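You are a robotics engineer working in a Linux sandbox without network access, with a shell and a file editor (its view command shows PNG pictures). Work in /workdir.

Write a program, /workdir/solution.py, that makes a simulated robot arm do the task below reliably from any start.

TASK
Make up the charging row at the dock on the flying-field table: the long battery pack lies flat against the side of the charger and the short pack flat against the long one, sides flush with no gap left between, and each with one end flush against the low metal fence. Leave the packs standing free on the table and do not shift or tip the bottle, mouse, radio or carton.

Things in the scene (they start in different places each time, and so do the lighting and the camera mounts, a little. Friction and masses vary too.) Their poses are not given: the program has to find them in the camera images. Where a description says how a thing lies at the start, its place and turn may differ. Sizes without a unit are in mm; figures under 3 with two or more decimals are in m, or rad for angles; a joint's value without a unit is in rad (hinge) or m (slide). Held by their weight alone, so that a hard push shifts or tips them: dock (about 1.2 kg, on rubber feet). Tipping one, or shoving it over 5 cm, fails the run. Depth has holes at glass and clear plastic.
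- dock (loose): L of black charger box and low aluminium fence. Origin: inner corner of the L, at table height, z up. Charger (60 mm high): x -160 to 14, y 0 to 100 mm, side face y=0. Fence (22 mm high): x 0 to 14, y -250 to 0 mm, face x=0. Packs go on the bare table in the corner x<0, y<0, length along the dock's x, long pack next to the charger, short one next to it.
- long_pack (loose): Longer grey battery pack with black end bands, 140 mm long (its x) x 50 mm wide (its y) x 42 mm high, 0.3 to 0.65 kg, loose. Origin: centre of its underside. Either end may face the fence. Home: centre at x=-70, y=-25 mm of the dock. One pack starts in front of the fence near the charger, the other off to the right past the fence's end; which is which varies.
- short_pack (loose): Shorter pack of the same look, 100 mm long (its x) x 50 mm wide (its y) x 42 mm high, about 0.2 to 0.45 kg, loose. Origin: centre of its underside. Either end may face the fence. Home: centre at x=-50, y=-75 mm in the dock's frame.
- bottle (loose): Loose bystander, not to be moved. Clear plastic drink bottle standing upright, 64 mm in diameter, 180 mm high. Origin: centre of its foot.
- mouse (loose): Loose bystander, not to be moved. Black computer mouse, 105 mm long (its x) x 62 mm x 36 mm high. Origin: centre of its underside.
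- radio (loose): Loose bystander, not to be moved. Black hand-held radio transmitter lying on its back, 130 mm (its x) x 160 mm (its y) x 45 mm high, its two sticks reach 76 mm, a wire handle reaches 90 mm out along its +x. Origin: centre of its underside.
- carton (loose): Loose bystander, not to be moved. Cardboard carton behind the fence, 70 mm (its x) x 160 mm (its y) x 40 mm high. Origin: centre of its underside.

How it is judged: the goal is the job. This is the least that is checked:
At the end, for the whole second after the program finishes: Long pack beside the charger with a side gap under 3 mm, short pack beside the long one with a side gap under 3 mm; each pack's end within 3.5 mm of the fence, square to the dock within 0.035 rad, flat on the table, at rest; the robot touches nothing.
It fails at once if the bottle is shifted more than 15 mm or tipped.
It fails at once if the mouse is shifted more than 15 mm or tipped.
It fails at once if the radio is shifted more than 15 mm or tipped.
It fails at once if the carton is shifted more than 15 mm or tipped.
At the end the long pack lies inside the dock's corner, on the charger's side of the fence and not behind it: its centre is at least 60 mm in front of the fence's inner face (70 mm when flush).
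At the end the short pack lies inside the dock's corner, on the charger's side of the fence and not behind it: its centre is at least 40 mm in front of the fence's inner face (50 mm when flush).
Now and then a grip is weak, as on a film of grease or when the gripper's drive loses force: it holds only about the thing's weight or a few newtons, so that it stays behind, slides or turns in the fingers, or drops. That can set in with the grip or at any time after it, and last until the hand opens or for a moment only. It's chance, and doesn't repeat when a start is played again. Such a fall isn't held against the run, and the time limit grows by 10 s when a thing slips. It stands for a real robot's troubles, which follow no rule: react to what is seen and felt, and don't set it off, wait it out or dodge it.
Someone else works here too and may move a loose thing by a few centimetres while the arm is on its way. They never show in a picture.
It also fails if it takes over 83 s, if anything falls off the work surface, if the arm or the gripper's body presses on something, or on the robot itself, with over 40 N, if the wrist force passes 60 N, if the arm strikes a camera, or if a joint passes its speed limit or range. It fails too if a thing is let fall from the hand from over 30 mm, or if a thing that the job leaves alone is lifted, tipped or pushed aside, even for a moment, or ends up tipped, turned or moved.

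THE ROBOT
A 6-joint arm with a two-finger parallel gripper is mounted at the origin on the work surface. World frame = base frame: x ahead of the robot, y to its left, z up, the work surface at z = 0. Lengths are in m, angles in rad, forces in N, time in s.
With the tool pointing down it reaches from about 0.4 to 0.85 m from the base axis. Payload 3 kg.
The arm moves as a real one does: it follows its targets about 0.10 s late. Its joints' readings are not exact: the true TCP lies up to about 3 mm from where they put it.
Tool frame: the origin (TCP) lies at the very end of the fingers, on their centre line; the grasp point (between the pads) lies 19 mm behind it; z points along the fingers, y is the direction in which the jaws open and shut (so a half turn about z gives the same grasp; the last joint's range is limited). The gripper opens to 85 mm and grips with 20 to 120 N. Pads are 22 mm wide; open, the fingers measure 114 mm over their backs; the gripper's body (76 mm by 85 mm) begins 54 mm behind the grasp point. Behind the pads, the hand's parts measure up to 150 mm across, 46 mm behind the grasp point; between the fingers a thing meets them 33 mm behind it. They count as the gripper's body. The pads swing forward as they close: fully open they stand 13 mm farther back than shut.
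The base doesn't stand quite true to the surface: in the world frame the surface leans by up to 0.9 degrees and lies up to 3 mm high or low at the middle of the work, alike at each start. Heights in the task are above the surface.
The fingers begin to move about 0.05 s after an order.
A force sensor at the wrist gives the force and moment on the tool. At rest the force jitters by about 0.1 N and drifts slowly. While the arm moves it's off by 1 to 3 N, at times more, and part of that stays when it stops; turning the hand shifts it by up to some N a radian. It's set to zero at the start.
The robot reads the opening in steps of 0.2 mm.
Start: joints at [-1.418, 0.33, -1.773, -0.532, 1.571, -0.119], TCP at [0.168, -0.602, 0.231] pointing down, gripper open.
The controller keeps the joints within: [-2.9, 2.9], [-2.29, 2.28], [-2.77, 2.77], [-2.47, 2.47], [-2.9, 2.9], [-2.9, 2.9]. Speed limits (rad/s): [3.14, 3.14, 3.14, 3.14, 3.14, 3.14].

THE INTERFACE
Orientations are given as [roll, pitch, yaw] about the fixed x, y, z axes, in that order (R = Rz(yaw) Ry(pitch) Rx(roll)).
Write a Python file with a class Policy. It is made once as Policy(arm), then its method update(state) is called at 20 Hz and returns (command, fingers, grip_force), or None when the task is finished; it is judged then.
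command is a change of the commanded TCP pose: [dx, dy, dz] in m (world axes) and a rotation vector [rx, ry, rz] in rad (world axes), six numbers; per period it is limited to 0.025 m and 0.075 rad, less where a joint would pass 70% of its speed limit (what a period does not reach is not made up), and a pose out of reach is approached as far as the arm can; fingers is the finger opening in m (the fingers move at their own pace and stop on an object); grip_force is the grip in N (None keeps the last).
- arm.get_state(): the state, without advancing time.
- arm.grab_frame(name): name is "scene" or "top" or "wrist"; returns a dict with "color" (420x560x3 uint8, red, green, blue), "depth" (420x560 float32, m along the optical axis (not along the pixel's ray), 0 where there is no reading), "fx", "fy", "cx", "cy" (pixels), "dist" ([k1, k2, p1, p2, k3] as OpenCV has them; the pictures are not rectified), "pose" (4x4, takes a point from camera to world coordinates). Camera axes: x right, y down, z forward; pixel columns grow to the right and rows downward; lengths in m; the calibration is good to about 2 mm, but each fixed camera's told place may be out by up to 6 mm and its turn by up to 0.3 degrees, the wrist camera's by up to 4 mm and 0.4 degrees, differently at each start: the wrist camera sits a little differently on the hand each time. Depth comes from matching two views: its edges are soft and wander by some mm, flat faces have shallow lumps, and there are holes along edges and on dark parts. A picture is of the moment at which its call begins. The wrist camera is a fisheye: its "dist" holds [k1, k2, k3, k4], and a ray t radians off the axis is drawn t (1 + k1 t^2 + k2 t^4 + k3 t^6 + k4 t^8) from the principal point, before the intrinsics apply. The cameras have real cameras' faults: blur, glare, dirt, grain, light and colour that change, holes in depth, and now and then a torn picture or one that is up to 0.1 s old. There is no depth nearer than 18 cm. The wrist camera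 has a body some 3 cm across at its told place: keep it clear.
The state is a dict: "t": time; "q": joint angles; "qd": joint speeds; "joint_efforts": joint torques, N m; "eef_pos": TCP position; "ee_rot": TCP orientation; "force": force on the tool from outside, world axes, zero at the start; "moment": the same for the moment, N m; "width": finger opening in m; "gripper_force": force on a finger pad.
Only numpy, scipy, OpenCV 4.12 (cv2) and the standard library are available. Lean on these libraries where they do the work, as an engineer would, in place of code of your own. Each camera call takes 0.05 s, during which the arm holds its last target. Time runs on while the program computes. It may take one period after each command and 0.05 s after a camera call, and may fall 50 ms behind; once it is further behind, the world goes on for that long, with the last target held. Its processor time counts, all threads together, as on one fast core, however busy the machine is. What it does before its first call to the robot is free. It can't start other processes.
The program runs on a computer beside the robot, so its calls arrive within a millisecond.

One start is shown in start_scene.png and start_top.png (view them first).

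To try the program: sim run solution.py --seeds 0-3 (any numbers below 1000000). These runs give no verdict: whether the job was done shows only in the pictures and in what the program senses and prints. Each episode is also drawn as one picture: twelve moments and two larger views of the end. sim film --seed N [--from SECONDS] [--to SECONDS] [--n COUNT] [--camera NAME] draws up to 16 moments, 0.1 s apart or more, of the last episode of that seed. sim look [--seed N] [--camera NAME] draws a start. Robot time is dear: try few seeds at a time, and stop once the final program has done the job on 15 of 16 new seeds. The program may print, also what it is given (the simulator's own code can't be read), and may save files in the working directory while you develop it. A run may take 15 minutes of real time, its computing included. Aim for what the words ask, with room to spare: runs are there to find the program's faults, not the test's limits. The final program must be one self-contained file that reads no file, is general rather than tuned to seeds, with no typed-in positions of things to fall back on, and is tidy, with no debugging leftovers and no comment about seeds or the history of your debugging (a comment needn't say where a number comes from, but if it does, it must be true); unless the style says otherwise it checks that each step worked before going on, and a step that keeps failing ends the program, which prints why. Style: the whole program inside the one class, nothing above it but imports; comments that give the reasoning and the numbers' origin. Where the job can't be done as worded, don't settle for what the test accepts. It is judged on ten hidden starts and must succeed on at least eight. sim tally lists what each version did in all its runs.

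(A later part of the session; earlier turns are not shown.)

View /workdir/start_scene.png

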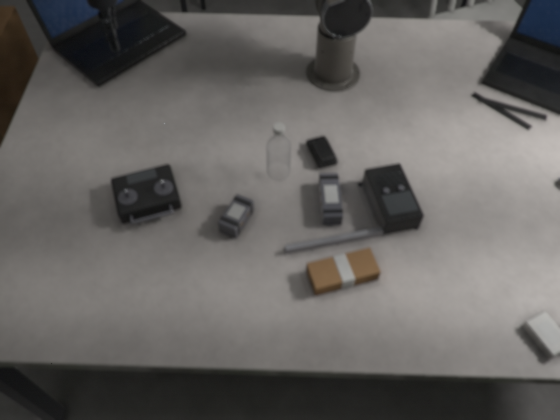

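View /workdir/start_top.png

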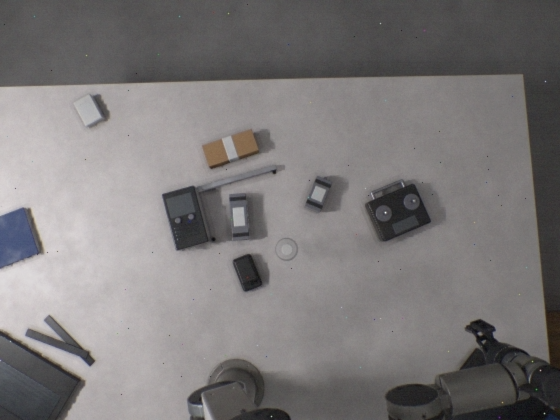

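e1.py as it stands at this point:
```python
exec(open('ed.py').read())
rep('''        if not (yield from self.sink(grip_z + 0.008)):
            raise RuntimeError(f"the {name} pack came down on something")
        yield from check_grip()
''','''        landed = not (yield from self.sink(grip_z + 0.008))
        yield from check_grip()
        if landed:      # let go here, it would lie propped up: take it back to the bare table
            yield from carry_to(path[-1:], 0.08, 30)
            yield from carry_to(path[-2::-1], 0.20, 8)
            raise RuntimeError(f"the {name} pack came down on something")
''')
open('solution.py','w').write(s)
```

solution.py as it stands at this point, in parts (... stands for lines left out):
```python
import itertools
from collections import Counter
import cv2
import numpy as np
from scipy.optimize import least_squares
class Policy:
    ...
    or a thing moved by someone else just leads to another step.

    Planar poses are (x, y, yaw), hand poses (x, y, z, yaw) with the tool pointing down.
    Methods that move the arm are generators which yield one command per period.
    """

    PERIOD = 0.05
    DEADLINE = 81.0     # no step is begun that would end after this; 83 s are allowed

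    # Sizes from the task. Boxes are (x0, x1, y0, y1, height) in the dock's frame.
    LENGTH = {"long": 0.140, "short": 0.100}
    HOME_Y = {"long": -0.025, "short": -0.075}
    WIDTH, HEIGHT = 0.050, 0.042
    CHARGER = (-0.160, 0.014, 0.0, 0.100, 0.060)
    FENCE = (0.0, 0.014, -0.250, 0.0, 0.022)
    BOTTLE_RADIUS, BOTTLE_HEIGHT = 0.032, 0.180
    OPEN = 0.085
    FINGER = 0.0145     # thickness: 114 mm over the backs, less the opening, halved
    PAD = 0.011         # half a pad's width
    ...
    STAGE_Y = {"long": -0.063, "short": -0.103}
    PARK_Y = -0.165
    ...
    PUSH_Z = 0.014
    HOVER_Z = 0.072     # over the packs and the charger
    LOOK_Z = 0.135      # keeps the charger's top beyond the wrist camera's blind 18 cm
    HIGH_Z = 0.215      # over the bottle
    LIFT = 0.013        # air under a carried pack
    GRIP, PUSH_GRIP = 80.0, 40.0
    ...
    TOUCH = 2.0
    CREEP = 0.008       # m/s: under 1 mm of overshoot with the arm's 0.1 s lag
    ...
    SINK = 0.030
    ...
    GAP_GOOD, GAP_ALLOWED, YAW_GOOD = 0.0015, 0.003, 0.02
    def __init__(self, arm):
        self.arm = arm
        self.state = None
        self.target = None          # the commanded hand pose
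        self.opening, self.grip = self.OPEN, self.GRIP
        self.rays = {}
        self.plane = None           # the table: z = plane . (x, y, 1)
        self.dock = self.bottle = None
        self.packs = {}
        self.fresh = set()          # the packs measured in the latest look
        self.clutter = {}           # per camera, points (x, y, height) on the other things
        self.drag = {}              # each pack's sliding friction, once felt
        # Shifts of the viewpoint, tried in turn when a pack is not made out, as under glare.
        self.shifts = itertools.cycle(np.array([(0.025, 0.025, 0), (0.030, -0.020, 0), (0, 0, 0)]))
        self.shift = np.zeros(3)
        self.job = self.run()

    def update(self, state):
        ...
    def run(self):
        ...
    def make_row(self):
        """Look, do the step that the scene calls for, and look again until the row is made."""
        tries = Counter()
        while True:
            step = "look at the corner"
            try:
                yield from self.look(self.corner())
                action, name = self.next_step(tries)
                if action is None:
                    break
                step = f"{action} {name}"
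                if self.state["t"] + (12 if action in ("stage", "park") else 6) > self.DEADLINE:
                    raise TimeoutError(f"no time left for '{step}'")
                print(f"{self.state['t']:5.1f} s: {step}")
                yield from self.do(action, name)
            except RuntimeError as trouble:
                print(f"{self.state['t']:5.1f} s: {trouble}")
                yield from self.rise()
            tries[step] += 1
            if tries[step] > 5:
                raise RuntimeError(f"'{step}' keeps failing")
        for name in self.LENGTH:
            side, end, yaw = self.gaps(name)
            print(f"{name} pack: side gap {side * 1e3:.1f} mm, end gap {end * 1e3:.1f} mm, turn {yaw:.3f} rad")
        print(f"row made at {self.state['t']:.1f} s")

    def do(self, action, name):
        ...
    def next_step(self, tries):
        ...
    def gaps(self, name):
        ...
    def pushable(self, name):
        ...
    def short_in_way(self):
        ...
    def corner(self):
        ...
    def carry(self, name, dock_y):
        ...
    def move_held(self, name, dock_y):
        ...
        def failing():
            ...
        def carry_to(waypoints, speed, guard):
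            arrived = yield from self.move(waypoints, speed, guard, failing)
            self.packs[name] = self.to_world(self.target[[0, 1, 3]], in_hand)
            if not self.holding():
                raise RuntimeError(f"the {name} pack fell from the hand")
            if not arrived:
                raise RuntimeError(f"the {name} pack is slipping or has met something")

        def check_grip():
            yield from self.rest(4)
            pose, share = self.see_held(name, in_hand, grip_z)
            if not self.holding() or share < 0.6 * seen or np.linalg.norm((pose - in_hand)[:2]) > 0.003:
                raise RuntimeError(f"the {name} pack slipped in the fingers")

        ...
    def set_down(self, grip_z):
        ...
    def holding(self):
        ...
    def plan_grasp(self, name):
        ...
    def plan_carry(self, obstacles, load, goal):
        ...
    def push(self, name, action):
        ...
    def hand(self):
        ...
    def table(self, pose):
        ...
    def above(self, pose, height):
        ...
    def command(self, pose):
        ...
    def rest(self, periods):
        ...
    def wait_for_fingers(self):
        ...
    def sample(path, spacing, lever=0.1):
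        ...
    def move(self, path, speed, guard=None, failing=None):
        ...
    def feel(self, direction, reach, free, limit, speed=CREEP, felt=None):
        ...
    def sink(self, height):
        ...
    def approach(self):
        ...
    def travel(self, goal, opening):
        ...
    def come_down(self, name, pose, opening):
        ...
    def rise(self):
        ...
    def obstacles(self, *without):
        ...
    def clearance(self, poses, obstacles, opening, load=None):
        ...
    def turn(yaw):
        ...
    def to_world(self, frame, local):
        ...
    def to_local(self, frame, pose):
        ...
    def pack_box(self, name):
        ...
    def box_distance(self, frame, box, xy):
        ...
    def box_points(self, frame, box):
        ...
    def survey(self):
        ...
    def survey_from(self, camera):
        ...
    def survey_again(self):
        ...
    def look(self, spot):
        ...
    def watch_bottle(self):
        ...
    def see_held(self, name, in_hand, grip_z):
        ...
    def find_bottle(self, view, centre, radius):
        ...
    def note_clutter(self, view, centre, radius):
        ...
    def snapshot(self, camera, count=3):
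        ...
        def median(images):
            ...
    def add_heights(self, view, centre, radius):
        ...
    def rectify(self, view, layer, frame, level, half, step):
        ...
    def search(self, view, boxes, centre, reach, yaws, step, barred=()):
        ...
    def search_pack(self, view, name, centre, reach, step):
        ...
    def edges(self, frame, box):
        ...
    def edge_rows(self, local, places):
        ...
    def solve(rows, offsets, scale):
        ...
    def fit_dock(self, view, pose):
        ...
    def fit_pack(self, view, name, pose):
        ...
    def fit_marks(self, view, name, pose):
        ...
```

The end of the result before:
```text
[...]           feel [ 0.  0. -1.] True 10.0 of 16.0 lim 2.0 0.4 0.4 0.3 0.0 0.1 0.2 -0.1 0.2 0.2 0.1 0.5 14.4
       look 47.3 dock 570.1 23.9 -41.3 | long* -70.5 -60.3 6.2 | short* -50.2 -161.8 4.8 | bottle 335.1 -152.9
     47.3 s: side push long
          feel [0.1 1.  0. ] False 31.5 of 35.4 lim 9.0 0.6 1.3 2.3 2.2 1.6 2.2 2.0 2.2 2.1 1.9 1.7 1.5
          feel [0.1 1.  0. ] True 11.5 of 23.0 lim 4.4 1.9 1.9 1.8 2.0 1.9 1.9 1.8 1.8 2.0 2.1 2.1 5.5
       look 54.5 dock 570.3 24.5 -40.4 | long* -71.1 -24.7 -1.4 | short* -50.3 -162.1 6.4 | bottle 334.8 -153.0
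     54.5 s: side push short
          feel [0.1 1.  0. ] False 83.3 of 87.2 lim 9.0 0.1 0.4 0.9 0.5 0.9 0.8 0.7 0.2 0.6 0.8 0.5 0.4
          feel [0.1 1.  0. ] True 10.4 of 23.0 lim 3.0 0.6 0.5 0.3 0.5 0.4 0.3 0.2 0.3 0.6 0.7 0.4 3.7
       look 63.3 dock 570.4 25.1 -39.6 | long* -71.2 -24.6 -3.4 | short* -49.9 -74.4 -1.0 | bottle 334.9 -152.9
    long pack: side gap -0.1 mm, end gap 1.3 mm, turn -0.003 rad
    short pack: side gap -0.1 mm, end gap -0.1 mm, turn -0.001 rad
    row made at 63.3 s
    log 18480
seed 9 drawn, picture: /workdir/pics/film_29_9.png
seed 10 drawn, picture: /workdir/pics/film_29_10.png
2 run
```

```bash
cd /workdir; cat > e1.py <<'E'
exec(open('ed.py').read())
rep('''    DEADLINE = 81.0     # no step is begun that would end after this; 83 s are allowed
''','''    DEADLINE = 82.0     # no step is begun that would end after this; 83 s are allowed
    SLIP_TIME = 10.0    # allowed on top once a pack has slipped
''')
rep("> self.DEADLINE:","> self.deadline:")
rep("        self.rays = {}\n","        self.deadline = self.DEADLINE\n        self.rays = {}              # per camera, each pixel's ray\n")
rep('''                raise RuntimeError(f"the {name} pack fell from the hand")''','''                self.deadline = self.DEADLINE + self.SLIP_TIME
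                raise RuntimeError(f"the {name} pack fell from the hand")''')
rep('''                raise RuntimeError(f"the {name} pack slipped in''','''                self.deadline = self.DEADLINE + self.SLIP_TIME
                raise RuntimeError(f"the {name} pack slipped in''')
rep('''(12 if action in ("stage", "park") else 6)''','''(13 if action in ("stage", "park") else 8)''')
open('solution.py','w').write(s)
E
python3 e1.py; sed -n 1,480p solution.py
```

```bash
cd /workdir; sed -n '481,$p' solution.py; awk 'length>115' solution.py
```

```text
import itertools
from collections import Counter

import cv2
import numpy as np
from scipy.optimize import least_squares


class Policy:
    """Make up the charging row: long pack against the charger, short pack against the long one.

    The packs can only be gripped across their width, so a finger is in the way of a flush
    placement. Each pack is therefore carried to a finger's room from its home, felt against
    the fence, set down, and pushed home with the shut fingers. Before every step the wrist
    camera measures dock and packs afresh and the step is chosen from what it shows, so a slip
    or a thing moved by someone else just leads to another step.

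    Planar poses are (x, y, yaw), hand poses (x, y, z, yaw) with the tool pointing down.
    Methods that move the arm are generators which yield one command per period.
    """

    PERIOD = 0.05
    DEADLINE = 82.0     # no step is begun that would end after this; 83 s are allowed
    SLIP_TIME = 10.0    # allowed on top once a pack has slipped

    # Sizes from the task. Boxes are (x0, x1, y0, y1, height) in the dock's frame.
    LENGTH = {"long": 0.140, "short": 0.100}
    HOME_Y = {"long": -0.025, "short": -0.075}
    WIDTH, HEIGHT = 0.050, 0.042
    CHARGER = (-0.160, 0.014, 0.0, 0.100, 0.060)
    FENCE = (0.0, 0.014, -0.250, 0.0, 0.022)
    BOTTLE_RADIUS, BOTTLE_HEIGHT = 0.032, 0.180
    OPEN = 0.085
    FINGER = 0.0145     # thickness: 114 mm over the backs, less the opening, halved
    PAD = 0.011         # half a pad's width

    # Where a pack is set down, in the dock's y. Beside the tall charger the finger's knuckle
    # needs room too (38 mm); beside the long pack only the finger does (28 mm). A short pack
    # that is in the long one's way waits beyond the room the pushing fingers need.
    STAGE_Y = {"long": -0.063, "short": -0.103}
    PARK_Y = -0.165

    # Heights of the TCP above the table.
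    PUSH_Z = 0.014
    HOVER_Z = 0.072     # over the packs and the charger
    LOOK_Z = 0.135      # keeps the charger's top beyond the wrist camera's blind 18 cm
    HIGH_Z = 0.215      # over the bottle
    LIFT = 0.013        # air under a carried pack

    GRIP, PUSH_GRIP = 80.0, 40.0
    # The dock weighs 12 N, so what touches it has to stop at a few N. In slow moves the
    # force reading scatters by about 0.3 N.
    TOUCH = 2.0
    CREEP = 0.008       # m/s: under 1 mm of overshoot with the arm's 0.1 s lag
    # Landing on something hard was measured to peak at about 1.2 N per mm/s; 60 N is the limit.
    SINK = 0.030
    # A gap is closed again if it looks wider than half of the 3 mm allowed.
    GAP_GOOD, GAP_ALLOWED, YAW_GOOD = 0.0015, 0.003, 0.02

    def __init__(self, arm):
        self.arm = arm
        self.state = None
        self.target = None          # the commanded hand pose
        self.opening, self.grip = self.OPEN, self.GRIP
        self.deadline = self.DEADLINE
        self.rays = {}              # per camera, each pixel's ray
        self.plane = None           # the table: z = plane . (x, y, 1)
        self.dock = self.bottle = None
        self.packs = {}
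        self.fresh = set()          # the packs measured in the latest look
        self.clutter = {}           # per camera, points (x, y, height) on the other things
        self.drag = {}              # each pack's sliding friction, once felt
        # Shifts of the viewpoint, tried in turn when a pack is not made out, as under glare.
        self.shifts = itertools.cycle(np.array([(0.025, 0.025, 0), (0.030, -0.020, 0), (0, 0, 0)]))
        self.shift = np.zeros(3)
        self.job = self.run()

    def update(self, state):
        self.state = state
        command = next(self.job, None)
        return None if command is None else (command, self.opening, self.grip)

    # ------------------------------------------------------------------- the job

    def run(self):
        self.target = self.hand()
        try:
            self.survey()
            yield from self.approach()
            yield from self.make_row()
        except (RuntimeError, TimeoutError) as trouble:
            print(f"stopped at {self.state['t']:.1f} s: {trouble}")

    def make_row(self):
        """Look, do the step that the scene calls for, and look again until the row is made."""
        tries = Counter()
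        while True:
            step = "look at the corner"
            try:
                yield from self.look(self.corner())
                action, name = self.next_step(tries)
                if action is None:
                    break
                step = f"{action} {name}"
                if self.state["t"] + (13 if action in ("stage", "park") else 8) > self.deadline:
                    raise TimeoutError(f"no time left for '{step}'")
                print(f"{self.state['t']:5.1f} s: {step}")
                yield from self.do(action, name)
            except RuntimeError as trouble:
                print(f"{self.state['t']:5.1f} s: {trouble}")
                yield from self.rise()
            tries[step] += 1
            if tries[step] > 5:
                raise RuntimeError(f"'{step}' keeps failing")
        for name in self.LENGTH:
            side, end, yaw = self.gaps(name)
            print(f"{name} pack: side gap {side * 1e3:.1f} mm, end gap {end * 1e3:.1f} mm, turn {yaw:.3f} rad")
        print(f"row made at {self.state['t']:.1f} s")

    def do(self, action, name):
        """Carry out a step, after a look from over the pack if it was not seen from near by."""
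        if name not in self.fresh:
            yield from self.look(self.packs[name])
        if name not in self.fresh or action == "find":
            self.shift = next(self.shifts)
            if name not in self.fresh:
                print(f"the {name} pack is not seen where it was expected")
                yield from self.survey_again()
        elif action in ("stage", "park"):
            yield from self.carry(name, self.PARK_Y if action == "park" else self.STAGE_Y[name])
        else:
            yield from self.push(name, action)

    def next_step(self, tries):
        """The first thing still wrong, as (step, pack); (None, None) when the row is made."""
        for name in self.LENGTH:
            side, end, yaw = self.gaps(name)
            if not self.pushable(name):
                if name == "long" and self.short_in_way():
                    return "park", "short"
                return "stage", name
            if name not in self.fresh:
                return "find", name
            # What two more pushes have not closed is the camera's error, if it is within limits.
            side_limit, end_limit = (self.GAP_GOOD if tries[f"{action} {name}"] < 3 else self.GAP_ALLOWED
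                                     for action in ("side push", "end push"))
            if side > side_limit or abs(yaw) > self.YAW_GOOD:
                if name == "long" and self.short_in_way() and not self.pushable("short"):
                    return "park", "short"
                return "side push", name
            if end > end_limit:
                return "end push", name
        return None, None

    def gaps(self, name):
        """A pack's side gap and end gap, each at its wider end, and its yaw in the dock."""
        x, y, yaw = self.to_local(self.dock, self.packs[name])
        half, wall = self.LENGTH[name] / 2, np.zeros(2)
        ends = np.array([-half, half])
        if name == "short":
            long_x, long_y, long_yaw = self.to_local(self.dock, self.packs["long"])
            wall = long_y - self.WIDTH / 2 + (x + ends - long_x) * np.sin(long_yaw)
        side = np.max(wall - (y + self.WIDTH / 2 + ends * np.sin(yaw)))
        return side, -(x + half) + self.WIDTH / 2 * abs(np.sin(yaw)), yaw

    def pushable(self, name):
        """Whether a pack lies so that pushing will bring it home."""
        x, y, yaw = self.to_local(self.dock, self.packs[name])
        end = -x - self.LENGTH[name] / 2
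        if not -0.005 < end < 0.06 or y > self.HOME_Y[name] + 0.008:
            return False
        if y > self.STAGE_Y[name] + 0.012:      # too near its neighbour to be gripped
            return abs(yaw) < 0.35
        farthest = self.STAGE_Y[name] if name == "long" else self.PARK_Y
        return y > farthest - 0.015 and end < 0.012 and abs(yaw) < 0.1

    def short_in_way(self):
        """Whether the short pack takes up room needed to set down or push the long one."""
        outer = self.STAGE_Y["long"] - self.WIDTH / 2
        if self.pushable("long"):
            outer = self.to_local(self.dock, self.packs["long"])[1] - self.WIDTH / 2
        room = (-0.160, 0.0, outer - 2 * self.FINGER - 0.012, 0.0)
        points = self.box_points(self.packs["short"], self.pack_box("short"))
        return self.box_distance(self.dock, room, points[:, :2]).min() == 0

    def corner(self):
        """Where the hand hovers to see the dock's corner clear of its own fingers."""
        return self.to_world(self.dock, np.array([-0.100, -0.080, 0]))

    # ------------------------------------------------------------------ carrying

    def carry(self, name, dock_y):
        """Take a pack to `dock_y`, touch its end to the fence and leave it there."""
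        grasp, opening = self.plan_grasp(name)
        yield from self.come_down(name, grasp, opening)
        self.opening, self.grip = 0.0, self.GRIP
        yield from self.wait_for_fingers()
        trouble = None
        try:
            yield from self.move_held(name, dock_y)
        except RuntimeError as error:
            trouble = error
        # Whatever happened, the pack is put down before the hand opens.
        if self.holding():
            yield from self.set_down(grasp[2] - self.table(grasp))
        self.opening = max(self.state["width"], self.WIDTH) + 0.010     # 5 mm of air at each pad
        yield from self.wait_for_fingers()
        if trouble:
            raise trouble
        yield from self.rise()

    def move_held(self, name, dock_y):
        """Lift the gripped pack, carry it to `dock_y` and feel for the fence with its end."""
        if not self.holding():
            raise RuntimeError(f"no hold on the {name} pack")
        hand = self.hand()
        grip_z = hand[2] - self.table(hand)
        in_hand, seen = self.see_held(name, self.to_local(hand[[0, 1, 3]], self.packs[name]), grip_z)
        if seen < 0.3:
            raise RuntimeError(f"the {name} pack is not seen between the fingers")
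        goal = self.to_world(self.dock, np.array([-self.LENGTH[name] / 2 - 0.012 - in_hand[0],
                                                  dock_y - in_hand[1], 0]))
        x0, x1, y0, y1, _ = self.pack_box(name)
        load = (x0 + in_hand[0], x1 + in_hand[0], y0, y1, -grip_z)
        self.watch_bottle()
        obstacles = self.obstacles(name)
        path = self.plan_carry(obstacles, load, goal)

        def failing():
            """Lost, or with the pad force sagging and bare table below to put the pack on."""
            below = [self.above(self.target[[0, 1, 3]], grip_z)]
            return not self.holding() or (self.state["gripper_force"] < 0.75 * self.GRIP
                                          and self.clearance(below, obstacles, self.WIDTH, load)[0] > 0.008)

        def carry_to(waypoints, speed, guard):
            arrived = yield from self.move(waypoints, speed, guard, failing)
            self.packs[name] = self.to_world(self.target[[0, 1, 3]], in_hand)
            if not self.holding():
                self.deadline = self.DEADLINE + self.SLIP_TIME
                raise RuntimeError(f"the {name} pack fell from the hand")
            if not arrived:
                raise RuntimeError(f"the {name} pack is slipping or has met something")

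        def check_grip():
            yield from self.rest(4)
            pose, share = self.see_held(name, in_hand, grip_z)
            if not self.holding() or share < 0.6 * seen or np.linalg.norm((pose - in_hand)[:2]) > 0.003:
                self.deadline = self.DEADLINE + self.SLIP_TIME
                raise RuntimeError(f"the {name} pack slipped in the fingers")

        # The grip proves itself just off the table; this force guard allows for the weight.
        yield from carry_to([self.above(self.target[[0, 1, 3]], grip_z + self.LIFT)], 0.08, 15)
        yield from check_grip()
        if path[0][2] > self.target[2] + 0.001:
            yield from carry_to(path[:1], 0.12, 8)
        yield from carry_to(path[1:], 0.20, 8)
        # 8 mm up, the pack's end still meets 14 mm of the fence's face.
        landed = not (yield from self.sink(grip_z + 0.008))
        yield from check_grip()
        if landed:      # let go here, it would lie propped up: take it back to the bare table
            yield from carry_to(path[-1:], 0.08, 30)
            yield from carry_to(path[-2::-1], 0.20, 8)
            raise RuntimeError(f"the {name} pack came down on something")
        free = yield from self.rest(2)
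        towards = np.r_[self.turn(self.dock[2])[:, 0], 0]
        if not (yield from self.feel(towards, 0.022, free, self.TOUCH)):
            raise RuntimeError("the fence was not felt where it was seen")
        yield from self.move([self.target - np.r_[towards, 0] * 0.0005], 0.02)

    def set_down(self, grip_z):
        """Lower the pack until it is felt to meet the table."""
        if not (yield from self.sink(grip_z + 0.008)):
            return
        free = yield from self.rest(2)
        if not (yield from self.feel(np.array([0, 0, -1.0]), 0.016, free, self.TOUCH, 0.012)):
            print("the table was not felt under the pack")

    def holding(self):
        return abs(self.state["width"] - self.WIDTH) < 0.005

    def plan_grasp(self, name):
        """The grasp and opening that leave most room, near the pack's middle if it can be."""
        pack, obstacles = self.packs[name], self.obstacles(name)
        yaw = self.dock[2] + self.to_local(self.dock, pack)[2]
        options = []
        for shift, opening, z in itertools.product((0, -0.01, 0.01, -0.02, 0.02, -0.03, 0.03),
                                                   (0.078, 0.070, 0.064), (0.014, 0.021)):
            grasp = self.above(self.to_world(np.r_[pack[:2], yaw], np.array([shift, 0, 0])), z)
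            room = self.clearance([grasp], obstacles, opening)[0]
            air = (opening - self.WIDTH) / 2
            merit = min(room, air, 0.012) + 0.1 * min(room, 0.02) - 0.1 * abs(shift) - 0.2 * z
            options.append((merit, room, grasp, opening))
        _, room, grasp, opening = max(options, key=lambda option: option[0])
        if room <= 0:
            raise RuntimeError(f"no room for the fingers round the {name} pack")
        return grasp, opening

    def plan_carry(self, obstacles, load, goal):
        """The lowest free way to `goal`, since a pack that drops from low down stays upright."""
        start, grip_z = self.target[[0, 1, 3]], -load[4]
        ways = [[start, goal]]
        for aside, part, turned in itertools.product((0, 0.015, -0.015, 0.03, -0.03, 0.05),
                                                     (0.35, 0.1, 0.65), (1, 0.5, 0)):
            via = start + (goal - start) * [part, part, turned]
            ways.append([start, via + np.r_[self.turn(self.dock[2])[:, 0] * aside, 0], goal])
        best = (0, None)
        # Just over the table, the fence, a pack and the charger in turn.
        for lift in self.LIFT + np.array([0, self.FENCE[4], self.HEIGHT, self.CHARGER[4]]):
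            for way in ways:
                path = [self.above(pose, grip_z + lift) for pose in way]
                room = self.clearance(self.sample(path, 0.012), obstacles, self.WIDTH, load)
                if room.min() > max(0.002, min(0.008, room[0] - 0.002, room[-1] - 0.002)):
                    return path
                if room.min() > best[0]:
                    best = (room.min(), path)
        if best[1] is None:
            raise RuntimeError("no free way for the pack")
        return best[1]

    # ------------------------------------------------------------------- pushing

    def push(self, name, action):
        """Push a pack sideways or endways with the shut fingers until it is felt to stop."""
        x, y, yaw = self.to_local(self.dock, self.packs[name])
        touched, drag = name, self.drag.get(name, 3.0)
        if action == "side push":
            gap = self.HOME_Y[name] - y
            if name == "long" and self.short_in_way():      # push both, by the short one
                touched, drag = "short", drag + self.drag.get("short", 2.0)
                x, y, yaw = self.to_local(self.dock, self.packs["short"])
                gap = self.HOME_Y["short"] - y
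            axis, nose = 1, self.FINGER + self.WIDTH / 2 / np.cos(yaw)
            across = (0, 0.01, -0.01)
        else:
            gap = -x - self.LENGTH[name] / 2
            axis, nose = 0, self.PAD + self.LENGTH[name] / 2
            across = (0, -0.006, -0.012, -0.016)
        # The fingers come down this far short of the pack: camera and arm may be 7 mm out.
        lead = 0.009 + self.PAD * abs(np.tan(yaw))
        direction = np.r_[self.turn(self.dock[2])[:, axis], 0]
        obstacles, options = self.obstacles(name, touched), []
        for shift, z in itertools.product(across, (self.PUSH_Z, self.PUSH_Z + 0.008)):
            local = np.array([x, y, 0])
            local[axis] -= nose + lead
            local[1 - axis] += shift
            start = self.above(self.to_world(self.dock, local), z)
            stroke = self.sample([start, start + np.r_[direction, 0] * (lead + gap)], 0.012)
            room = self.clearance(stroke, obstacles, 0.0).min()
            options.append((min(room, 0.006) - 0.05 * (abs(shift) + z), room, start))
        _, room, start = max(options, key=lambda option: option[0])
        if room <= 0:
            raise RuntimeError(f"no room for the {action} of the {name} pack")
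        self.grip = self.PUSH_GRIP
        yield from self.come_down(touched, start, 0.0)
        free = yield from self.rest(2)
        left, stopped = lead + gap, False
        if action == "side push" and gap > 0.020:
            # Leaning 0.04 rad towards the fence keeps the pack's end from wandering off it.
            direction = np.r_[self.turn(self.dock[2] - 0.04)[:, 1], 0]
        if gap > 0.020:
            # Most of the way briskly, learning the pack's friction for the careful last part.
            felt = []
            stopped = yield from self.feel(direction, left - 0.009, free, 9.0, 0.04, felt)
            drag, left = max(np.median(felt[-5:]), 0.5), 0.009
            if touched == name and not stopped:
                self.drag[name] = drag
        if not stopped:
            stopped = yield from self.feel(direction, left + 0.014, free, drag + self.TOUCH + 0.5)
        if not stopped:
            print(f"the {name} pack was not felt to stop")
        yield from self.move([self.target - np.r_[direction, 0] * 0.007], 0.07)
        yield from self.rest(1)
        self.packs[touched] = self.packs[touched] + direction * gap
        yield from self.rise()

    # -------------------------------------------------------------------- motion

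    def hand(self):
        return np.r_[self.state["eef_pos"], self.state["ee_rot"][2]]

    def table(self, pose):
        return self.plane @ [pose[0], pose[1], 1]

    def above(self, pose, height):
        """The hand pose at a planar pose, `height` above the table."""
        return np.array([pose[0], pose[1], self.table(pose) + height, pose[2]])

    def command(self, pose):
        dx, dy, dz, dyaw = pose - self.target
        self.target = np.array(pose)
        return np.array([dx, dy, dz, 0, 0, dyaw])

    def rest(self, periods):
        """Hold still; returns the force at the end."""
        forces = []
        for _ in range(periods):
            yield np.zeros(6)
            forces.append(self.state["force"])
        return np.mean(forces[-2:], axis=0)

    def wait_for_fingers(self):
        yield from self.rest(3)
        for _ in range(20):
            width = self.state["width"]
            yield from self.rest(1)
            if abs(self.state["width"] - width) < 0.0005:
                return

    @staticmethod
    def sample(path, spacing, lever=0.1):
        """Evenly spaced hand poses along a polyline; a radian of yaw counts as `lever` metres."""
        path = np.array(path)
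        legs = np.diff(path, axis=0)
        run = np.r_[0, np.cumsum(np.maximum(np.linalg.norm(legs[:, :3], axis=1), abs(legs[:, 3]) * lever))]
        marks = np.linspace(0, run[-1], int(run[-1] / spacing) + 2)
        return np.column_stack([np.interp(marks, run, column) for column in path.T])

    def move(self, path, speed, guard=None, failing=None):
        """Follow waypoints smoothly. False if the force changes by `guard`, or once `failing()`."""
        # Turning at most 1.2 rad/s stays within the 0.075 rad a period allows.
        poses = self.sample([self.target, *path], speed * self.PERIOD, speed / 1.2)
        # A running mean turns the start, corners and stop into ramps of about 1 m/s^2.
        window = 2 + int(speed / self.PERIOD)
        steps = np.column_stack([np.convolve(column, np.ones(window) / window)
                                 for column in np.diff(poses, axis=0).T])
        free, first_yaw = self.state["force"], self.target[3]
        for step in steps:
            yield self.command(self.target + step)
            # Turning the hand shifts the reading by some N a radian.
            change = np.linalg.norm(self.state["force"] - free) - 3 * abs(self.target[3] - first_yaw)
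            if failing and failing():
                return False
            if guard and change > guard:
                # The target runs ahead of the arm: take it back to 3 mm behind.
                ahead = self.target - self.hand()
                back = self.hand() - ahead * 0.003 / max(np.linalg.norm(ahead[:3]), 0.003)
                for pose in self.sample([self.target, back], 0.02, 0.3)[1:]:
                    yield self.command(pose)
                return False
        return True

    def feel(self, direction, reach, free, limit, speed=CREEP, felt=None):
        """Advance until the force against the motion exceeds `limit`; False if it never does."""
        count = int(np.ceil(reach / (speed * self.PERIOD)))
        for _ in range(count):
            yield self.command(self.target + np.r_[direction, 0] * reach / count)
            against = (free - self.state["force"]) @ direction
            if felt is not None:
                felt.append(against)
            if against > limit:
                ahead = (self.target - self.hand())[:3] @ direction
                yield self.command(self.target - np.r_[direction, 0] * max(ahead, 0))
                return True
        return False

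    def sink(self, height):
        """Go straight down to `height`, slowly enough to land safely; False if it does land."""
        drop = self.target[2] - self.table(self.target) - height
        if drop < 0.001:
            return True
        free = yield from self.rest(3)
        return not (yield from self.feel(np.array([0, 0, -1.0]), drop, free, 5.0, self.SINK))

    def approach(self):
        """Swing from the start to over the dock's corner, well clear of the arm's own base."""
        goal = self.above(self.corner(), self.HIGH_Z)
        via = (self.target + goal) / 2
        via[:2] *= max(1, 0.5 / np.linalg.norm(via[:2]))
        yield from self.move([via, goal], 0.42, guard=15)

    def travel(self, goal, opening):
        """Take the empty hand to `goal`: straight, or else level, or else over everything."""
        obstacles, start = self.obstacles(), self.target
        widest = max(opening, self.state["width"])
        self.opening = opening
        for level in (None, max(start[2], goal[2]), self.table(goal) + self.HIGH_Z):
            path = [goal] if level is None else [np.r_[start[:2], level, start[3]],
                                                 np.r_[goal[:2], level, goal[3]], goal]
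            room = self.clearance(self.sample([start, *path], 0.012), obstacles, widest)
            if room.min() > 0.8 * min(0.02, room[0], room[-1]):
```

```text
                break
        if not (yield from self.move(path, 0.30, guard=15)):
            raise RuntimeError("the hand met something on its way")

    def come_down(self, name, pose, opening):
        """Bring the fingers down at a pack, unless a last glance shows it has been moved."""
        yield from self.travel(self.above(pose[[0, 1, 3]], self.HOVER_Z), opening)
        yield from self.wait_for_fingers()
        seen, share = self.fit_pack(self.snapshot("wrist"), name, self.packs[name])
        if share < 0.5 or np.linalg.norm((seen - self.packs[name])[:2]) > 0.007:
            raise RuntimeError(f"the {name} pack is no longer where it was seen")
        if not (yield from self.sink(pose[2] - self.table(pose))):
            raise RuntimeError(f"the fingers met something at the {name} pack")
        yield from self.rest(2)

    def rise(self):
        """Straight up until the fingers are clear of the packs and the charger."""
        top = self.above(self.target[[0, 1, 3]], self.HOVER_Z)
        if top[2] > self.target[2]:
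            yield from self.move([top], 0.20)

    # ----------------------------------------------------------------- clearance

    def obstacles(self, *without):
        """Points (x, y, height, extra berth) on everything but the packs named."""
        boxes = [(self.dock, self.CHARGER), (self.dock, self.FENCE)]
        boxes += [(pose, self.pack_box(name)) for name, pose in self.packs.items() if name not in without]
        groups = [(self.box_points(*box), 0) for box in boxes]
        # The level patches kept of the other things stop some mm short of their rims.
        groups += [(points, 0.007) for points in self.clutter.values()]
        # The fixed camera that finds the bottle may be some 10 mm out.
        groups.append((np.array([[*self.bottle, self.BOTTLE_HEIGHT]]), self.BOTTLE_RADIUS + 0.012))
        return np.vstack([np.c_[points, np.full(len(points), berth)] for points, berth in groups])

    def clearance(self, poses, obstacles, opening, load=None):
        """For each hand pose, the level distance to the nearest obstacle that reaches up to it."""
        finger, knuckle, links = opening / 2 + self.FINGER, opening / 2 + 0.033, 0.064 + 0.13 * opening
        # Boxes (x0, x1, y0, y1, underside over the TCP): the task's sizes, 150 mm over the
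        # links when open, with the knuckles estimated and the camera at its told place.
        parts = [(-self.PAD, self.PAD, -finger, finger, 0.0),
                 (-0.020, 0.020, -knuckle, knuckle, 0.044),
                 (-0.020, 0.020, -links, links, 0.058),
                 (-0.043, 0.043, -0.045, 0.045, 0.073),
                 (0.0, 0.102, -0.020, 0.030, 0.120)] + ([load] if load else [])
        poses = np.array(poses)
        reach = np.linalg.norm(obstacles[:, None, :2] - poses[::3, :2], axis=2).min(1) - obstacles[:, 3]
        near = obstacles[reach < 0.14]
        dx, dy = near[:, 0] - poses[:, :1], near[:, 1] - poses[:, 1:2]
        cos, sin = np.cos(poses[:, 3:]), np.sin(poses[:, 3:])
        x, y = cos * dx + sin * dy, cos * dy - sin * dx
        rise = near[:, 2] - (poses[:, 2] - poses[:, :2] @ self.plane[:2] - self.plane[2])[:, None]
        room = np.full(len(poses), 0.05)
        for x0, x1, y0, y1, underside in parts:
            gap = np.hypot(x - np.clip(x, x0, x1), y - np.clip(y, y0, y1)) - near[:, 3]
            room = np.minimum(room, gap.min(1, initial=0.05, where=rise > underside - 0.004))
        return room

    # ------------------------------------------------------------------ geometry

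    @staticmethod
    def turn(yaw):
        return np.array([[np.cos(yaw), -np.sin(yaw)], [np.sin(yaw), np.cos(yaw)]])

    def to_world(self, frame, local):
        """A planar pose given in `frame`, in the world."""
        return np.r_[frame[:2] + self.turn(frame[2]) @ local[:2], frame[2] + local[2]]

    def to_local(self, frame, pose):
        """A planar pose in `frame`; its yaw within a quarter turn, as a pack's ends are alike."""
        yaw = (pose[2] - frame[2] + np.pi / 2) % np.pi - np.pi / 2
        return np.r_[(pose[:2] - frame[:2]) @ self.turn(frame[2]), yaw]

    def pack_box(self, name):
        half = self.LENGTH[name] / 2
        return (-half, half, -self.WIDTH / 2, self.WIDTH / 2, self.HEIGHT)

    def box_distance(self, frame, box, xy):
        """Distance of world points from a box's footprint given in `frame`."""
        x, y = np.moveaxis((xy - frame[:2]) @ self.turn(frame[2]), -1, 0)
        return np.hypot(x - np.clip(x, box[0], box[1]), y - np.clip(y, box[2], box[3]))

    def box_points(self, frame, box):
        """World points (x, y, height) covering a box's top, edges included."""
        xs, ys = (np.linspace(low, high, int((high - low) / 0.01) + 2) for low, high in (box[:2], box[2:4]))
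        xy = np.dstack(np.meshgrid(xs, ys)).reshape(-1, 2) @ self.turn(frame[2]).T + frame[:2]
        return np.c_[xy, np.full(len(xy), box[4])]

    # -------------------------------------------------------------------- seeing

    def survey(self):
        """Find everything roughly, anywhere in the arm's reach, with a fixed camera."""
        for camera in ("top", "top", "scene"):
            missing = self.survey_from(camera)
            if missing is None:
                return
        raise RuntimeError(f"the fixed cameras do not show the {missing}")

    def survey_from(self, camera):
        """Returns the first thing that was not found, or None."""
        centre = np.array([0.6, 0.0])       # the middle of the arm's reach, straight ahead
        view = self.add_heights(self.snapshot(camera), centre, 0.4)
        score, dock = self.search(view, [self.CHARGER, self.FENCE], centre, 0.4,
                                  np.radians(np.arange(-88, 89, 4)), 0.005)
        dock = self.fit_dock(view, dock) if score > 0.45 else None
        if dock is None:
            return "dock"
        self.dock = dock
        for name in self.LENGTH:
            score, pose = self.search_pack(view, name, self.corner(), 0.45, 0.004)
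            if score < 0.5:
                return f"{name} pack lying flat"
            self.packs[name] = pose
        self.find_bottle(view, self.corner(), 0.35)
        if self.bottle is None:
            return "bottle"
        self.clutter = {}
        self.note_clutter(view, self.corner(), 0.55)
        self.plane = view["plane"]
        return None

    def survey_again(self):
        """Move the arm out of the top camera's way, past the charger, and survey."""
        aside = self.to_world(self.dock, np.array([-0.100, 0.200, 0]))
        yield from self.travel(self.above(aside, self.HIGH_Z), self.OPEN)
        yield from self.rest(4)
        self.survey()

    def look(self, spot):
        """Measure the dock and the packs with the wrist camera from over `spot`."""
        # With the hand always square to the dock, the camera's mounting error shifts all alike.
        spot = self.to_world(np.r_[spot[:2], self.dock[2]], self.shift)
        pose = self.above(spot, self.LOOK_Z)
        if self.clearance([pose], self.obstacles(), self.OPEN)[0] < 0.015:
            pose = self.above(spot, self.HIGH_Z)
        yield from self.travel(pose, self.OPEN)
        yield from self.wait_for_fingers()
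        view = self.add_heights(self.snapshot("wrist"), spot, 0.25)
        self.plane = view["plane"]
        score, dock = self.search(view, [self.CHARGER, self.FENCE], self.dock, 0.07,
                                  self.dock[2] + np.radians(np.arange(-21, 22, 3)), 0.004)
        dock = self.fit_dock(view, dock) if score > 0.4 else None
        # A far, slanting view is some mm less exact: it only counts if the thing has moved.
        at_corner = np.linalg.norm((spot - self.corner())[:2]) < 0.05
        if dock is None and at_corner:
            raise RuntimeError("the wrist camera does not show the dock")
        if dock is not None and (at_corner or np.linalg.norm((dock - self.dock)[:2]) > 0.012):
            self.dock = dock
        self.fresh = set()
        for name in self.LENGTH:
            score, pose = self.search_pack(view, name, self.packs[name], 0.09, 0.002)
            pose, share = self.fit_pack(view, name, pose)
            if score < 0.45 or share < 0.5:
                continue
            if np.linalg.norm((pose - spot)[:2]) < 0.13:
                self.fresh.add(name)
            if name in self.fresh or np.linalg.norm((pose - self.packs[name])[:2]) > 0.012:
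                self.packs[name] = pose
        self.note_clutter(view, spot, 0.25)
        self.watch_bottle()
        yield from self.rest(1)

    def watch_bottle(self):
        """Follow the bottle, should someone move it, whenever the top camera sees past the arm."""
        self.find_bottle(self.add_heights(self.snapshot("top", count=1), self.bottle, 0.4), self.bottle, 0.08)

    def see_held(self, name, in_hand, grip_z):
        """The gripped pack's pose in the hand, and the share of its markings found there."""
        hand = self.hand()
        frame = hand[[0, 1, 3]]
        view = self.snapshot("wrist")
        view["plane"] = np.array([0, 0, hand[2] - grip_z])
        pose, share = self.fit_pack(view, name, self.to_world(frame, in_hand * [1, 1, 0]))
        return self.to_local(frame, pose), share

    def find_bottle(self, view, centre, radius):
        """The clear bottle gives no depth but its cap does: a small patch 18 cm up."""
        level = (abs(view["height"] - self.BOTTLE_HEIGHT) < 0.012) & np.isfinite(view["points"][..., 0])
        count, labels, stats, _ = cv2.connectedComponentsWithStats(level.astype(np.uint8))
        for label in np.argsort(-stats[1:count, cv2.CC_STAT_AREA]) + 1:
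            xy = view["points"][labels == label][:, :2]
            place = xy.mean(0)
            whole = len(xy) > 20 and 0.012 < np.ptp(xy, axis=0).min() and np.ptp(xy, axis=0).max() < 0.045
            off_hand = np.linalg.norm(place - self.target[:2]) > 0.10
            if whole and off_hand and np.linalg.norm(place - centre[:2]) < radius:
                self.bottle = place
                return

    def note_clutter(self, view, centre, radius):
        """Keep, on an 8 mm grid, what stands on the table apart from the dock and the packs."""
        height = cv2.medianBlur(np.nan_to_num(view["height"]), 3)
        # Only level patches count: soft depth edges, the fingers' too, leave points in mid-air.
        square = np.ones((3, 3), np.uint8)
        level = (cv2.morphologyEx(height, cv2.MORPH_GRADIENT, square) < 0.010) & (height > 0.015) & (height < 0.09)
        keep = (cv2.morphologyEx(np.uint8(level), cv2.MORPH_OPEN, square) > 0) & np.isfinite(view["points"][..., 0])
        points = np.c_[view["points"][keep][:, :2], height[keep]]
        points = points[np.linalg.norm(points[:, :2] - centre[:2], axis=1) < radius]
        known = [(self.dock, self.CHARGER), (self.dock, self.FENCE)]
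        for frame, box in known + [(pose, self.pack_box(name)) for name, pose in self.packs.items()]:
            points = points[self.box_distance(frame, box, points[:, :2]) > 0.018]
        points = points[np.argsort(-points[:, 2])]
        _, first = np.unique(np.round(points[:, :2] / 0.008), axis=0, return_index=True)
        self.clutter[view["camera"]] = points[first]

    # ---------------------------------------------------------- image processing

    def snapshot(self, camera, count=3):
        """A view of the still scene, from one frame or three: their median drops a torn one."""
        frames = [self.arm.grab_frame(camera) for _ in range(count)]
        last = frames[-1]

        def median(images):
            a, b, c = images * (3 // count)
            return np.maximum(np.minimum(a, b), np.minimum(np.maximum(a, b), c))

        grey = median([cv2.cvtColor(frame["color"], cv2.COLOR_RGB2GRAY) for frame in frames])
        return {
            "camera": camera, "pose": last["pose"], "plane": self.plane,
            "lens": cv2.fisheye if camera == "wrist" else cv2, "dist": np.asarray(last["dist"], float),
            "K": np.array([[last["fx"], 0, last["cx"]], [0, last["fy"], last["cy"]], [0, 0, 1]]),
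            "grey": grey.astype(np.float32), "depth": median([frame["depth"] for frame in frames]),
        }

    def add_heights(self, view, centre, radius):
        """Add to a view its points, the table's plane round `centre`, and heights above it."""
        depth, camera = view["depth"], view["camera"]
        if camera not in self.rays:
            pixels = np.dstack(np.indices(depth.shape, np.float32)[::-1]).reshape(-1, 1, 2)
            flat = view["lens"].undistortPoints(pixels, view["K"], view["dist"])
            self.rays[camera] = np.dstack([flat.reshape(*depth.shape, 2), np.ones_like(depth)])
        points = cv2.transform(self.rays[camera] * depth[..., None], view["pose"][:3])
        points[depth <= 0] = np.nan
        some = points[::4, ::4].reshape(-1, 3).astype(float)
        some = some[(np.hypot(*(some[:, :2] - centre[:2]).T) < radius) & (abs(some[:, 2]) < 0.03)]
        if len(some) < 200:
            raise RuntimeError(f"the {camera} camera does not show the table")
        design = np.c_[some[:, :2], np.ones(len(some))]
        plane = np.array([0, 0, np.median(some[:, 2])])
        for band in (0.012, 0.008, 0.005, 0.004):
            near = abs(design @ plane - some[:, 2]) < band
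            plane = np.linalg.lstsq(design[near], some[near, 2], rcond=None)[0]
        height = cv2.transform(points, np.array([[-plane[0], -plane[1], 1, -plane[2]]]))
        # Pinholes take their neighbours' mean; larger holes stay unknown (NaN).
        known = np.isfinite(height)
        share = cv2.blur(known.astype(np.float32), (3, 3))
        mean = cv2.blur(np.nan_to_num(height), (3, 3)) / np.where(share > 0.5, share, np.nan)
        view.update(points=points, plane=plane, height=np.where(known, height, mean))
        return view

    def rectify(self, view, layer, frame, level, half, step):
        """Resample an image of a view onto the plane `level` above the table.

        Columns run along the x of `frame` and rows along its y, `half` = (x, y) to each side.
        """
        cols, rows = (2 * int(round(extent / step)) + 1 for extent in half)
        axes = self.turn(frame[2]) * step
        grid = np.c_[axes, frame[:2] - axes @ [cols // 2, rows // 2]]
        grid = np.r_[grid, [view["plane"][:2] @ grid + [0, 0, view["plane"][2] + level]]]
        grid[:, 2] -= view["pose"][:3, 3]
        # The plane's homography stands in for OpenCV's rectifying rotation.
        homography = np.linalg.inv(view["pose"][:3, :3].T @ grid)
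        maps = view["lens"].initUndistortRectifyMap(
            view["K"], view["dist"], homography, np.eye(3), (cols, rows), cv2.CV_32FC1)
        return cv2.remap(view[layer], *maps, cv2.INTER_LINEAR, borderValue=np.nan if layer == "height" else 0)

    def search(self, view, boxes, centre, reach, yaws, step, barred=()):
        """The best score, up to 1, and rough pose of a thing made of flat-topped boxes.

        Each top should be seen at its height, and a 10 mm ring round it at some other height.
        """
        ring = 0.010
        cells = int((max(np.hypot(max(-b[0], b[1]), max(-b[2], b[3])) for b in boxes) + ring) / step) + 1
        span = cells + int(reach / step)
        local, world = (np.dstack(np.mgrid[-n:n + 1, -n:n + 1][::-1]) * step for n in (cells, span))
        layers = []
        for box in boxes:
            height = self.rectify(view, "height", np.r_[centre[:2], 0], box[4], [span * step] * 2, step)
            top = np.where(np.isnan(height), 0, np.where(abs(height - box[4]) < 0.009, 1, -1))
            for area in barred:
                top[self.box_distance(*area, world + centre[:2]) == 0] = -1
            gap = self.box_distance(np.zeros(3), box, local)
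            inside, around = gap == 0, (gap > 0.002) & (gap <= ring)
            layers.append((np.float32(top), np.float32(inside / inside.sum() - around / around.sum())))
        best = (-np.inf, None)
        for yaw in yaws:
            spin = cv2.getRotationMatrix2D((cells, cells), -np.degrees(yaw), 1)
            score = sum(cv2.matchTemplate(top, cv2.warpAffine(shape, spin, shape.shape), cv2.TM_CCORR)
                        for top, shape in layers) / (2 * len(layers))
            _, peak, _, place = cv2.minMaxLoc(score)
            if peak > best[0]:
                best = (peak, np.r_[centre[:2] + (np.array(place) - (span - cells)) * step, yaw])
        return best

    def search_pack(self, view, name, centre, reach, step):
        """Search for a pack, but not in the carton's place behind the fence nor on the long one."""
        barred = [(self.dock, (0.014, 0.3, -0.27, 0.1))]
        if name == "short":
            barred.append((self.packs["long"], self.pack_box("long")))
        return self.search(view, [self.pack_box(name)], centre, reach,
                           np.radians(np.arange(-90, 90, 4)), step, barred)

    def edges(self, frame, box):
        """A rectangle's sides: each one's pose in `frame` (its y points out), in the world, and its length."""
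        x0, x1, y0, y1 = box[:4]
        corners = np.array([(x0, y0), (x0, y1), (x1, y1), (x1, y0), (x0, y0)])
        for a, b in zip(corners, corners[1:]):
            local = np.r_[(a + b) / 2, np.arctan2(*(b - a)[::-1])]
            yield local, self.to_world(frame, local), np.linalg.norm(b - a)

    def edge_rows(self, local, places):
        """How far points at `places` along an edge move outward per (dx, dy, dyaw) of the thing."""
        along, normal = self.turn(local[2]).T
        xy = local[:2] + np.outer(places, along)
        return np.c_[np.tile(normal, (len(xy), 1)), xy @ [normal[1], -normal[0]]]

    @staticmethod
    def solve(rows, offsets, scale):
        """Least squares that gives way to offsets much further out than `scale`."""
        return least_squares(lambda change: rows @ change - offsets, np.zeros(rows.shape[1]),
                             jac=lambda _: rows.copy(), loss="cauchy", f_scale=scale, x_scale="jac").x

    def fit_dock(self, view, pose):
        """Refine the dock's pose on the depth steps at its outline; None if too few are seen."""
        step = 0.0005
        for _ in range(3):
            rows, offsets = [], []
            # Wrist pictures show the charger's top edges rounded by about 4 mm.
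            for box, rounding in ((self.CHARGER, 0.004), (self.FENCE, 0)):
                top = box[4]
                for local, edge, length in self.edges(pose, box):
                    # Depth passes half height halfway up a wall that faces the camera, and at
                    # the top edge of a hidden one; seen aslant, a rounded edge lies further in.
                    camera = view["pose"][:3, 3]
                    slant = np.arctan2(max(-self.to_local(edge, camera)[1], 0), camera[2] - top)
                    inset = rounding * (1 + np.tan(slant) - 1 / np.cos(slant))
                    strip = self.rectify(view, "height", edge, top if slant > 0 else top / 2,
                                         (length / 2 - 0.004, 0.007), step)[:, ::4]
                    high = strip > top / 2
                    good = np.isfinite(strip).all(0) & high[0] & ~high[-1] & (strip.max(0) < top + 0.008)
                    rows.append(self.edge_rows(local, np.flatnonzero(good) * 4 * step + 0.004 - length / 2))
                    offsets.append((high[:, good].sum(0) - len(strip) / 2) * step + inset)
            rows = np.vstack(rows)
            if abs(rows[:, :2]).sum(0).min() < 15:
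                return None
            pose = self.to_world(pose, self.solve(rows, np.concatenate(offsets), 0.001))
        return pose

    def fit_pack(self, view, name, pose):
        """Refine a pack's pose on its markings; also returns the share of them that fit."""
        # The pack's own side, 8 mm from the label's, can pass for it: start from all round too,
        # and of fits that are about as good take the nearest.
        fits = [self.fit_marks(view, name, self.to_world(pose, np.array([dx, dy, 0])))
                for dx, dy in ((0, 0), (0, -0.004), (0, 0.004), (-0.004, 0), (0.004, 0))]
        return max(fits, key=lambda fit: fit[1] - 15 * np.linalg.norm((fit[0] - pose)[:2]))

    def fit_marks(self, view, name, pose):
        """Pull a pose onto the nearest edges of a pack's markings.

        Measured in wrist pictures: a white label in the middle, 0.4 of the length by 34 mm,
        and a black band from 10 to 22 mm from each end.
        """
        half, step, piece = self.LENGTH[name] / 2, 0.00025, 24
        marks = [((-0.4 * half, 0.4 * half, -0.017, 0.017), -1)]
        marks += [((x - 0.006, x + 0.006, -0.024, 0.024), 1) for x in (0.016 - half, half - 0.016)]
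        share = 0
        for _ in range(3):
            rows, offsets, total = [], [], 0
            for box, brighter_outside in marks:
                for local, edge, length in self.edges(pose, box):
                    count = int((length - 0.003) / (piece * step))
                    if count < 2:       # a band's short sides run over the pack's edge
                        continue
                    strip = self.rectify(view, "grey", edge, self.HEIGHT, (count * piece * step / 2, 0.004), step)
                    profiles = strip[:, 1:].reshape(len(strip), count, piece).mean(2)
                    slope = cv2.GaussianBlur(np.gradient(profiles, axis=0), (1, 0), 0, sigmaY=2.5) * brighter_outside
                    peak = slope.argmax(0)
                    # An edge has to lie within the strip and change brightness by 4 % a mm.
                    good = (peak > 1) & (peak < len(strip) - 2) & (slope.max(0) > 0.01 * profiles.mean(0))
                    rows.append(self.edge_rows(local, (np.flatnonzero(good) - (count - 1) / 2) * piece * step))
                    offsets.append((peak[good] - len(strip) // 2) * step)
                    total += count
            rows, offsets = np.vstack(rows), np.concatenate(offsets)
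            if len(rows) < 8 or abs(rows[:, :2]).sum(0).min() < 2:
                return pose, 0
            change = self.solve(rows, offsets, 0.0005)
            pose = self.to_world(pose, change)
            share = np.sum(abs(rows @ change - offsets) < 0.001) / total
        return pose, share
        keep = (cv2.morphologyEx(np.uint8(level), cv2.MORPH_OPEN, square) > 0) & np.isfinite(view["points"][..., 0])
                    slope = cv2.GaussianBlur(np.gradient(profiles, axis=0), (1, 0), 0, sigmaY=2.5) * brighter_outside
```

```bash
cd /workdir; cat > e1.py <<'E'
exec(open('ed.py').read())
rep("What two more pushes have","What three pushes have")
rep("peak at about 1.2 N per mm/s; 60 N is the limit.","peak at up to 1.3 N per mm/s; 60 N is the limit.")
rep("as (step, pack)","as (action, pack)")
rep('''        self.opening = max(self.state["width"], self.WIDTH) + 0.010     # 5 mm of air at each pad
''','''        # 5 mm of air at each pad is all there is room for beside the charger.
        self.opening = min(max(self.state["width"], self.WIDTH) + 0.010, self.OPEN)
''')
rep("# 5 mm of air at each pad is all there is room for beside the charger.","# Only 5 mm of air at each pad, to keep the fingers' backs off the pack's neighbours.")
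rep('''        yield from self.move([via, goal], 0.42, guard=15)
''','''        if not (yield from self.move([via, goal], 0.42, guard=15)):
            raise RuntimeError("the hand met something on its way to the dock")
''')
rep('''        level = (cv2.morphologyEx(height, cv2.MORPH_GRADIENT, square) < 0.010) & (height > 0.015) & (height < 0.09)
        keep = (cv2.morphologyEx(np.uint8(level), cv2.MORPH_OPEN, square) > 0) & np.isfinite(view["points"][..., 0])
''','''        level = cv2.morphologyEx(height, cv2.MORPH_GRADIENT, square) < 0.010
        raised = (height > 0.015) & (height < 0.09)     # the radio's sticks reach 76 mm
        keep = cv2.morphologyEx(np.uint8(level & raised), cv2.MORPH_OPEN, square) > 0
        keep &= np.isfinite(view["points"][..., 0])
''')
rep('''self.HEIGHT, (count * piece * step / 2, 0.004), step)''','''self.HEIGHT,
                                         (count * piece * step / 2, 0.004), step)''')
rep('''slope = cv2.GaussianBlur(np.gradient(profiles, axis=0), (1, 0), 0, sigmaY=2.5) * brighter_outside''','''slope = np.gradient(profiles, axis=0) * brighter_outside
                    slope = cv2.GaussianBlur(slope, (1, 0), 0, sigmaY=2.5)''')
rep('''        # Most of the way briskly, learning''','''        # Most of the way briskly, learning''')
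rep('''        touched, drag = name, self.drag.get(name, 3.0)
''','''        # Until it has been felt, a pack's friction is taken as half its greatest weight.
        touched, drag = name, self.drag.get(name, 3.0)
''')
rep('''        if action == "side push" and gap > 0.020:
            # Leaning 0.04 rad towards the fence keeps the pack's end from wandering off it.
            direction = np.r_[self.turn(self.dock[2] - 0.04)[:, 1], 0]
        if gap > 0.020:
''','''        if gap > 0.020:
            if action == "side push":
                # Leaning 0.04 rad towards the fence keeps the pack's end from wandering off it.
                direction = np.r_[self.turn(self.dock[2] - 0.04)[:, 1], 0]
''')
rep("is taken as half its greatest weight.","is taken as about half its greatest weight.")
open('solution.py','w').write(s)
E
python3 e1.py; sim run solution.py --seeds 100-107 | tee r2.txt
```

```text
seed 100: ran (44.44 s, 0.94 s of it while the program computed)
  peaks (forces smoothed over 0.04 s; joint_speed as a share of its limit): {'wrist_N': 12.8, 'joint_speed': 0.37}
  printed:
      3.9 s: stage long
     14.5 s: side push long
     22.1 s: stage short
     35.6 s: side push short
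    long pack: side gap -0.2 mm, end gap 0.4 mm, turn 0.003 rad
    short pack: side gap -0.0 mm, end gap 0.7 mm, turn -0.002 rad
    row made at 43.1 s
seed 101: ran (55.19 s, 1.29 s of it while the program computed)
  peaks (forces smoothed over 0.04 s; joint_speed as a share of its limit): {'wrist_N': 14.37, 'joint_speed': 0.27}
  printed:
      3.8 s: park short
      9.3 s: the short pack is slipping or has met something
     10.9 s: park short
     21.4 s: stage long
     37.0 s: side push long
     44.7 s: side push short
    long pack: side gap -0.2 mm, end gap 0.2 mm, turn 0.000 rad
    short pack: side gap -0.2 mm, end gap -0.4 mm, turn 0.004 rad
    row made at 53.9 s
seed 102: ran (68.39 s, 1.64 s of it while the program computed)
  peaks (forces smoothed over 0.04 s; joint_speed as a share of its limit): {'wrist_N': 14.15, 'joint_speed': 0.3}
  printed:
      4.0 s: park short
     14.2 s: stage long
     20.4 s: the long pack is slipping or has met something
     22.9 s: stage long
     37.9 s: side push long
     45.3 s: side push long
     51.7 s: side push long
     58.1 s: side push short
    long pack: side gap 1.8 mm, end gap 1.5 mm, turn 0.006 rad
    short pack: side gap 1.0 mm, end gap 0.4 mm, turn -0.001 rad
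    row made at 67.1 s
seed 103: ran (44.53 s, 0.92 s of it while the program computed)
  peaks (forces smoothed over 0.04 s; joint_speed as a share of its limit): {'wrist_N': 11.28, 'joint_speed': 0.34}
  printed:
      3.8 s: stage long
     14.2 s: side push long
     22.0 s: stage short
     35.4 s: side push short
    long pack: side gap -0.3 mm, end gap 0.6 mm, turn 0.003 rad
    short pack: side gap -0.2 mm, end gap 0.9 mm, turn 0.004 rad
    row made at 43.2 s
seed 104: ran (42.74 s, 0.94 s of it while the program computed)
  peaks (forces smoothed over 0.04 s; joint_speed as a share of its limit): {'wrist_N': 13.11, 'joint_speed': 0.28}
  printed:
      3.8 s: stage long
     13.9 s: side push long
     21.3 s: stage short
     34.2 s: side push short
    long pack: side gap 0.9 mm, end gap 0.5 mm, turn 0.005 rad
    short pack: side gap 0.4 mm, end gap 0.6 mm, turn 0.001 rad
    row made at 41.4 s
seed 105: ran (48.73 s, 1.07 s of it while the program computed)
  peaks (forces smoothed over 0.04 s; joint_speed as a share of its limit): {'wrist_N': 13.38, 'joint_speed': 0.38}
  printed:
      4.0 s: park short
     14.4 s: stage long
     29.9 s: side push long
     37.9 s: side push short
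    long pack: side gap 0.5 mm, end gap 0.3 mm, turn 0.004 rad
    short pack: side gap 0.4 mm, end gap -0.2 mm, turn 0.002 rad
    row made at 47.4 s
seed 106: ran (59.43 s, 1.43 s of it while the program computed)
  peaks (forces smoothed over 0.04 s; joint_speed as a share of its limit): {'wrist_N': 16.99, 'joint_speed': 0.37}
  printed:
      3.6 s: stage long
      8.4 s: the long pack is slipping or has met something
     10.1 s: stage long
     20.3 s: side push long
     27.9 s: stage short
     34.4 s: the short pack is slipping or has met something
     36.9 s: stage short
     50.7 s: side push short
    long pack: side gap 0.1 mm, end gap 0.9 mm, turn 0.001 rad
    short pack: side gap -0.1 mm, end gap 1.4 mm, turn 0.005 rad
    row made at 58.1 s
seed 107: ran (54.52 s, 1.12 s of it while the program computed)
  peaks (forces smoothed over 0.04 s; joint_speed as a share of its limit): {'wrist_N': 13.69, 'joint_speed': 0.4}
  printed:
      4.1 s: park short
      8.5 s: the short pack is slipping or has met something
     10.3 s: park short
     20.8 s: stage long
     36.4 s: side push long
     44.1 s: side push short
    long pack: side gap -0.0 mm, end gap 0.2 mm, turn -0.000 rad
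    short pack: side gap -0.1 mm, end gap -0.1 mm, turn 0.003 rad
    row made at 53.2 s
seed 100 drawn, picture: /workdir/pics/film_37_100.png
seed 101 drawn, picture: /workdir/pics/film_37_101.png
seed 102 drawn, picture: /workdir/pics/film_37_102.png
seed 103 drawn, picture: /workdir/pics/film_37_103.png
seed 104 drawn, picture: /workdir/pics/film_37_104.png
seed 105 drawn, picture: /workdir/pics/film_37_105.png
seed 106 drawn, picture: /workdir/pics/film_37_106.png
seed 107 drawn, picture: /workdir/pics/film_37_107.png
8 run
```

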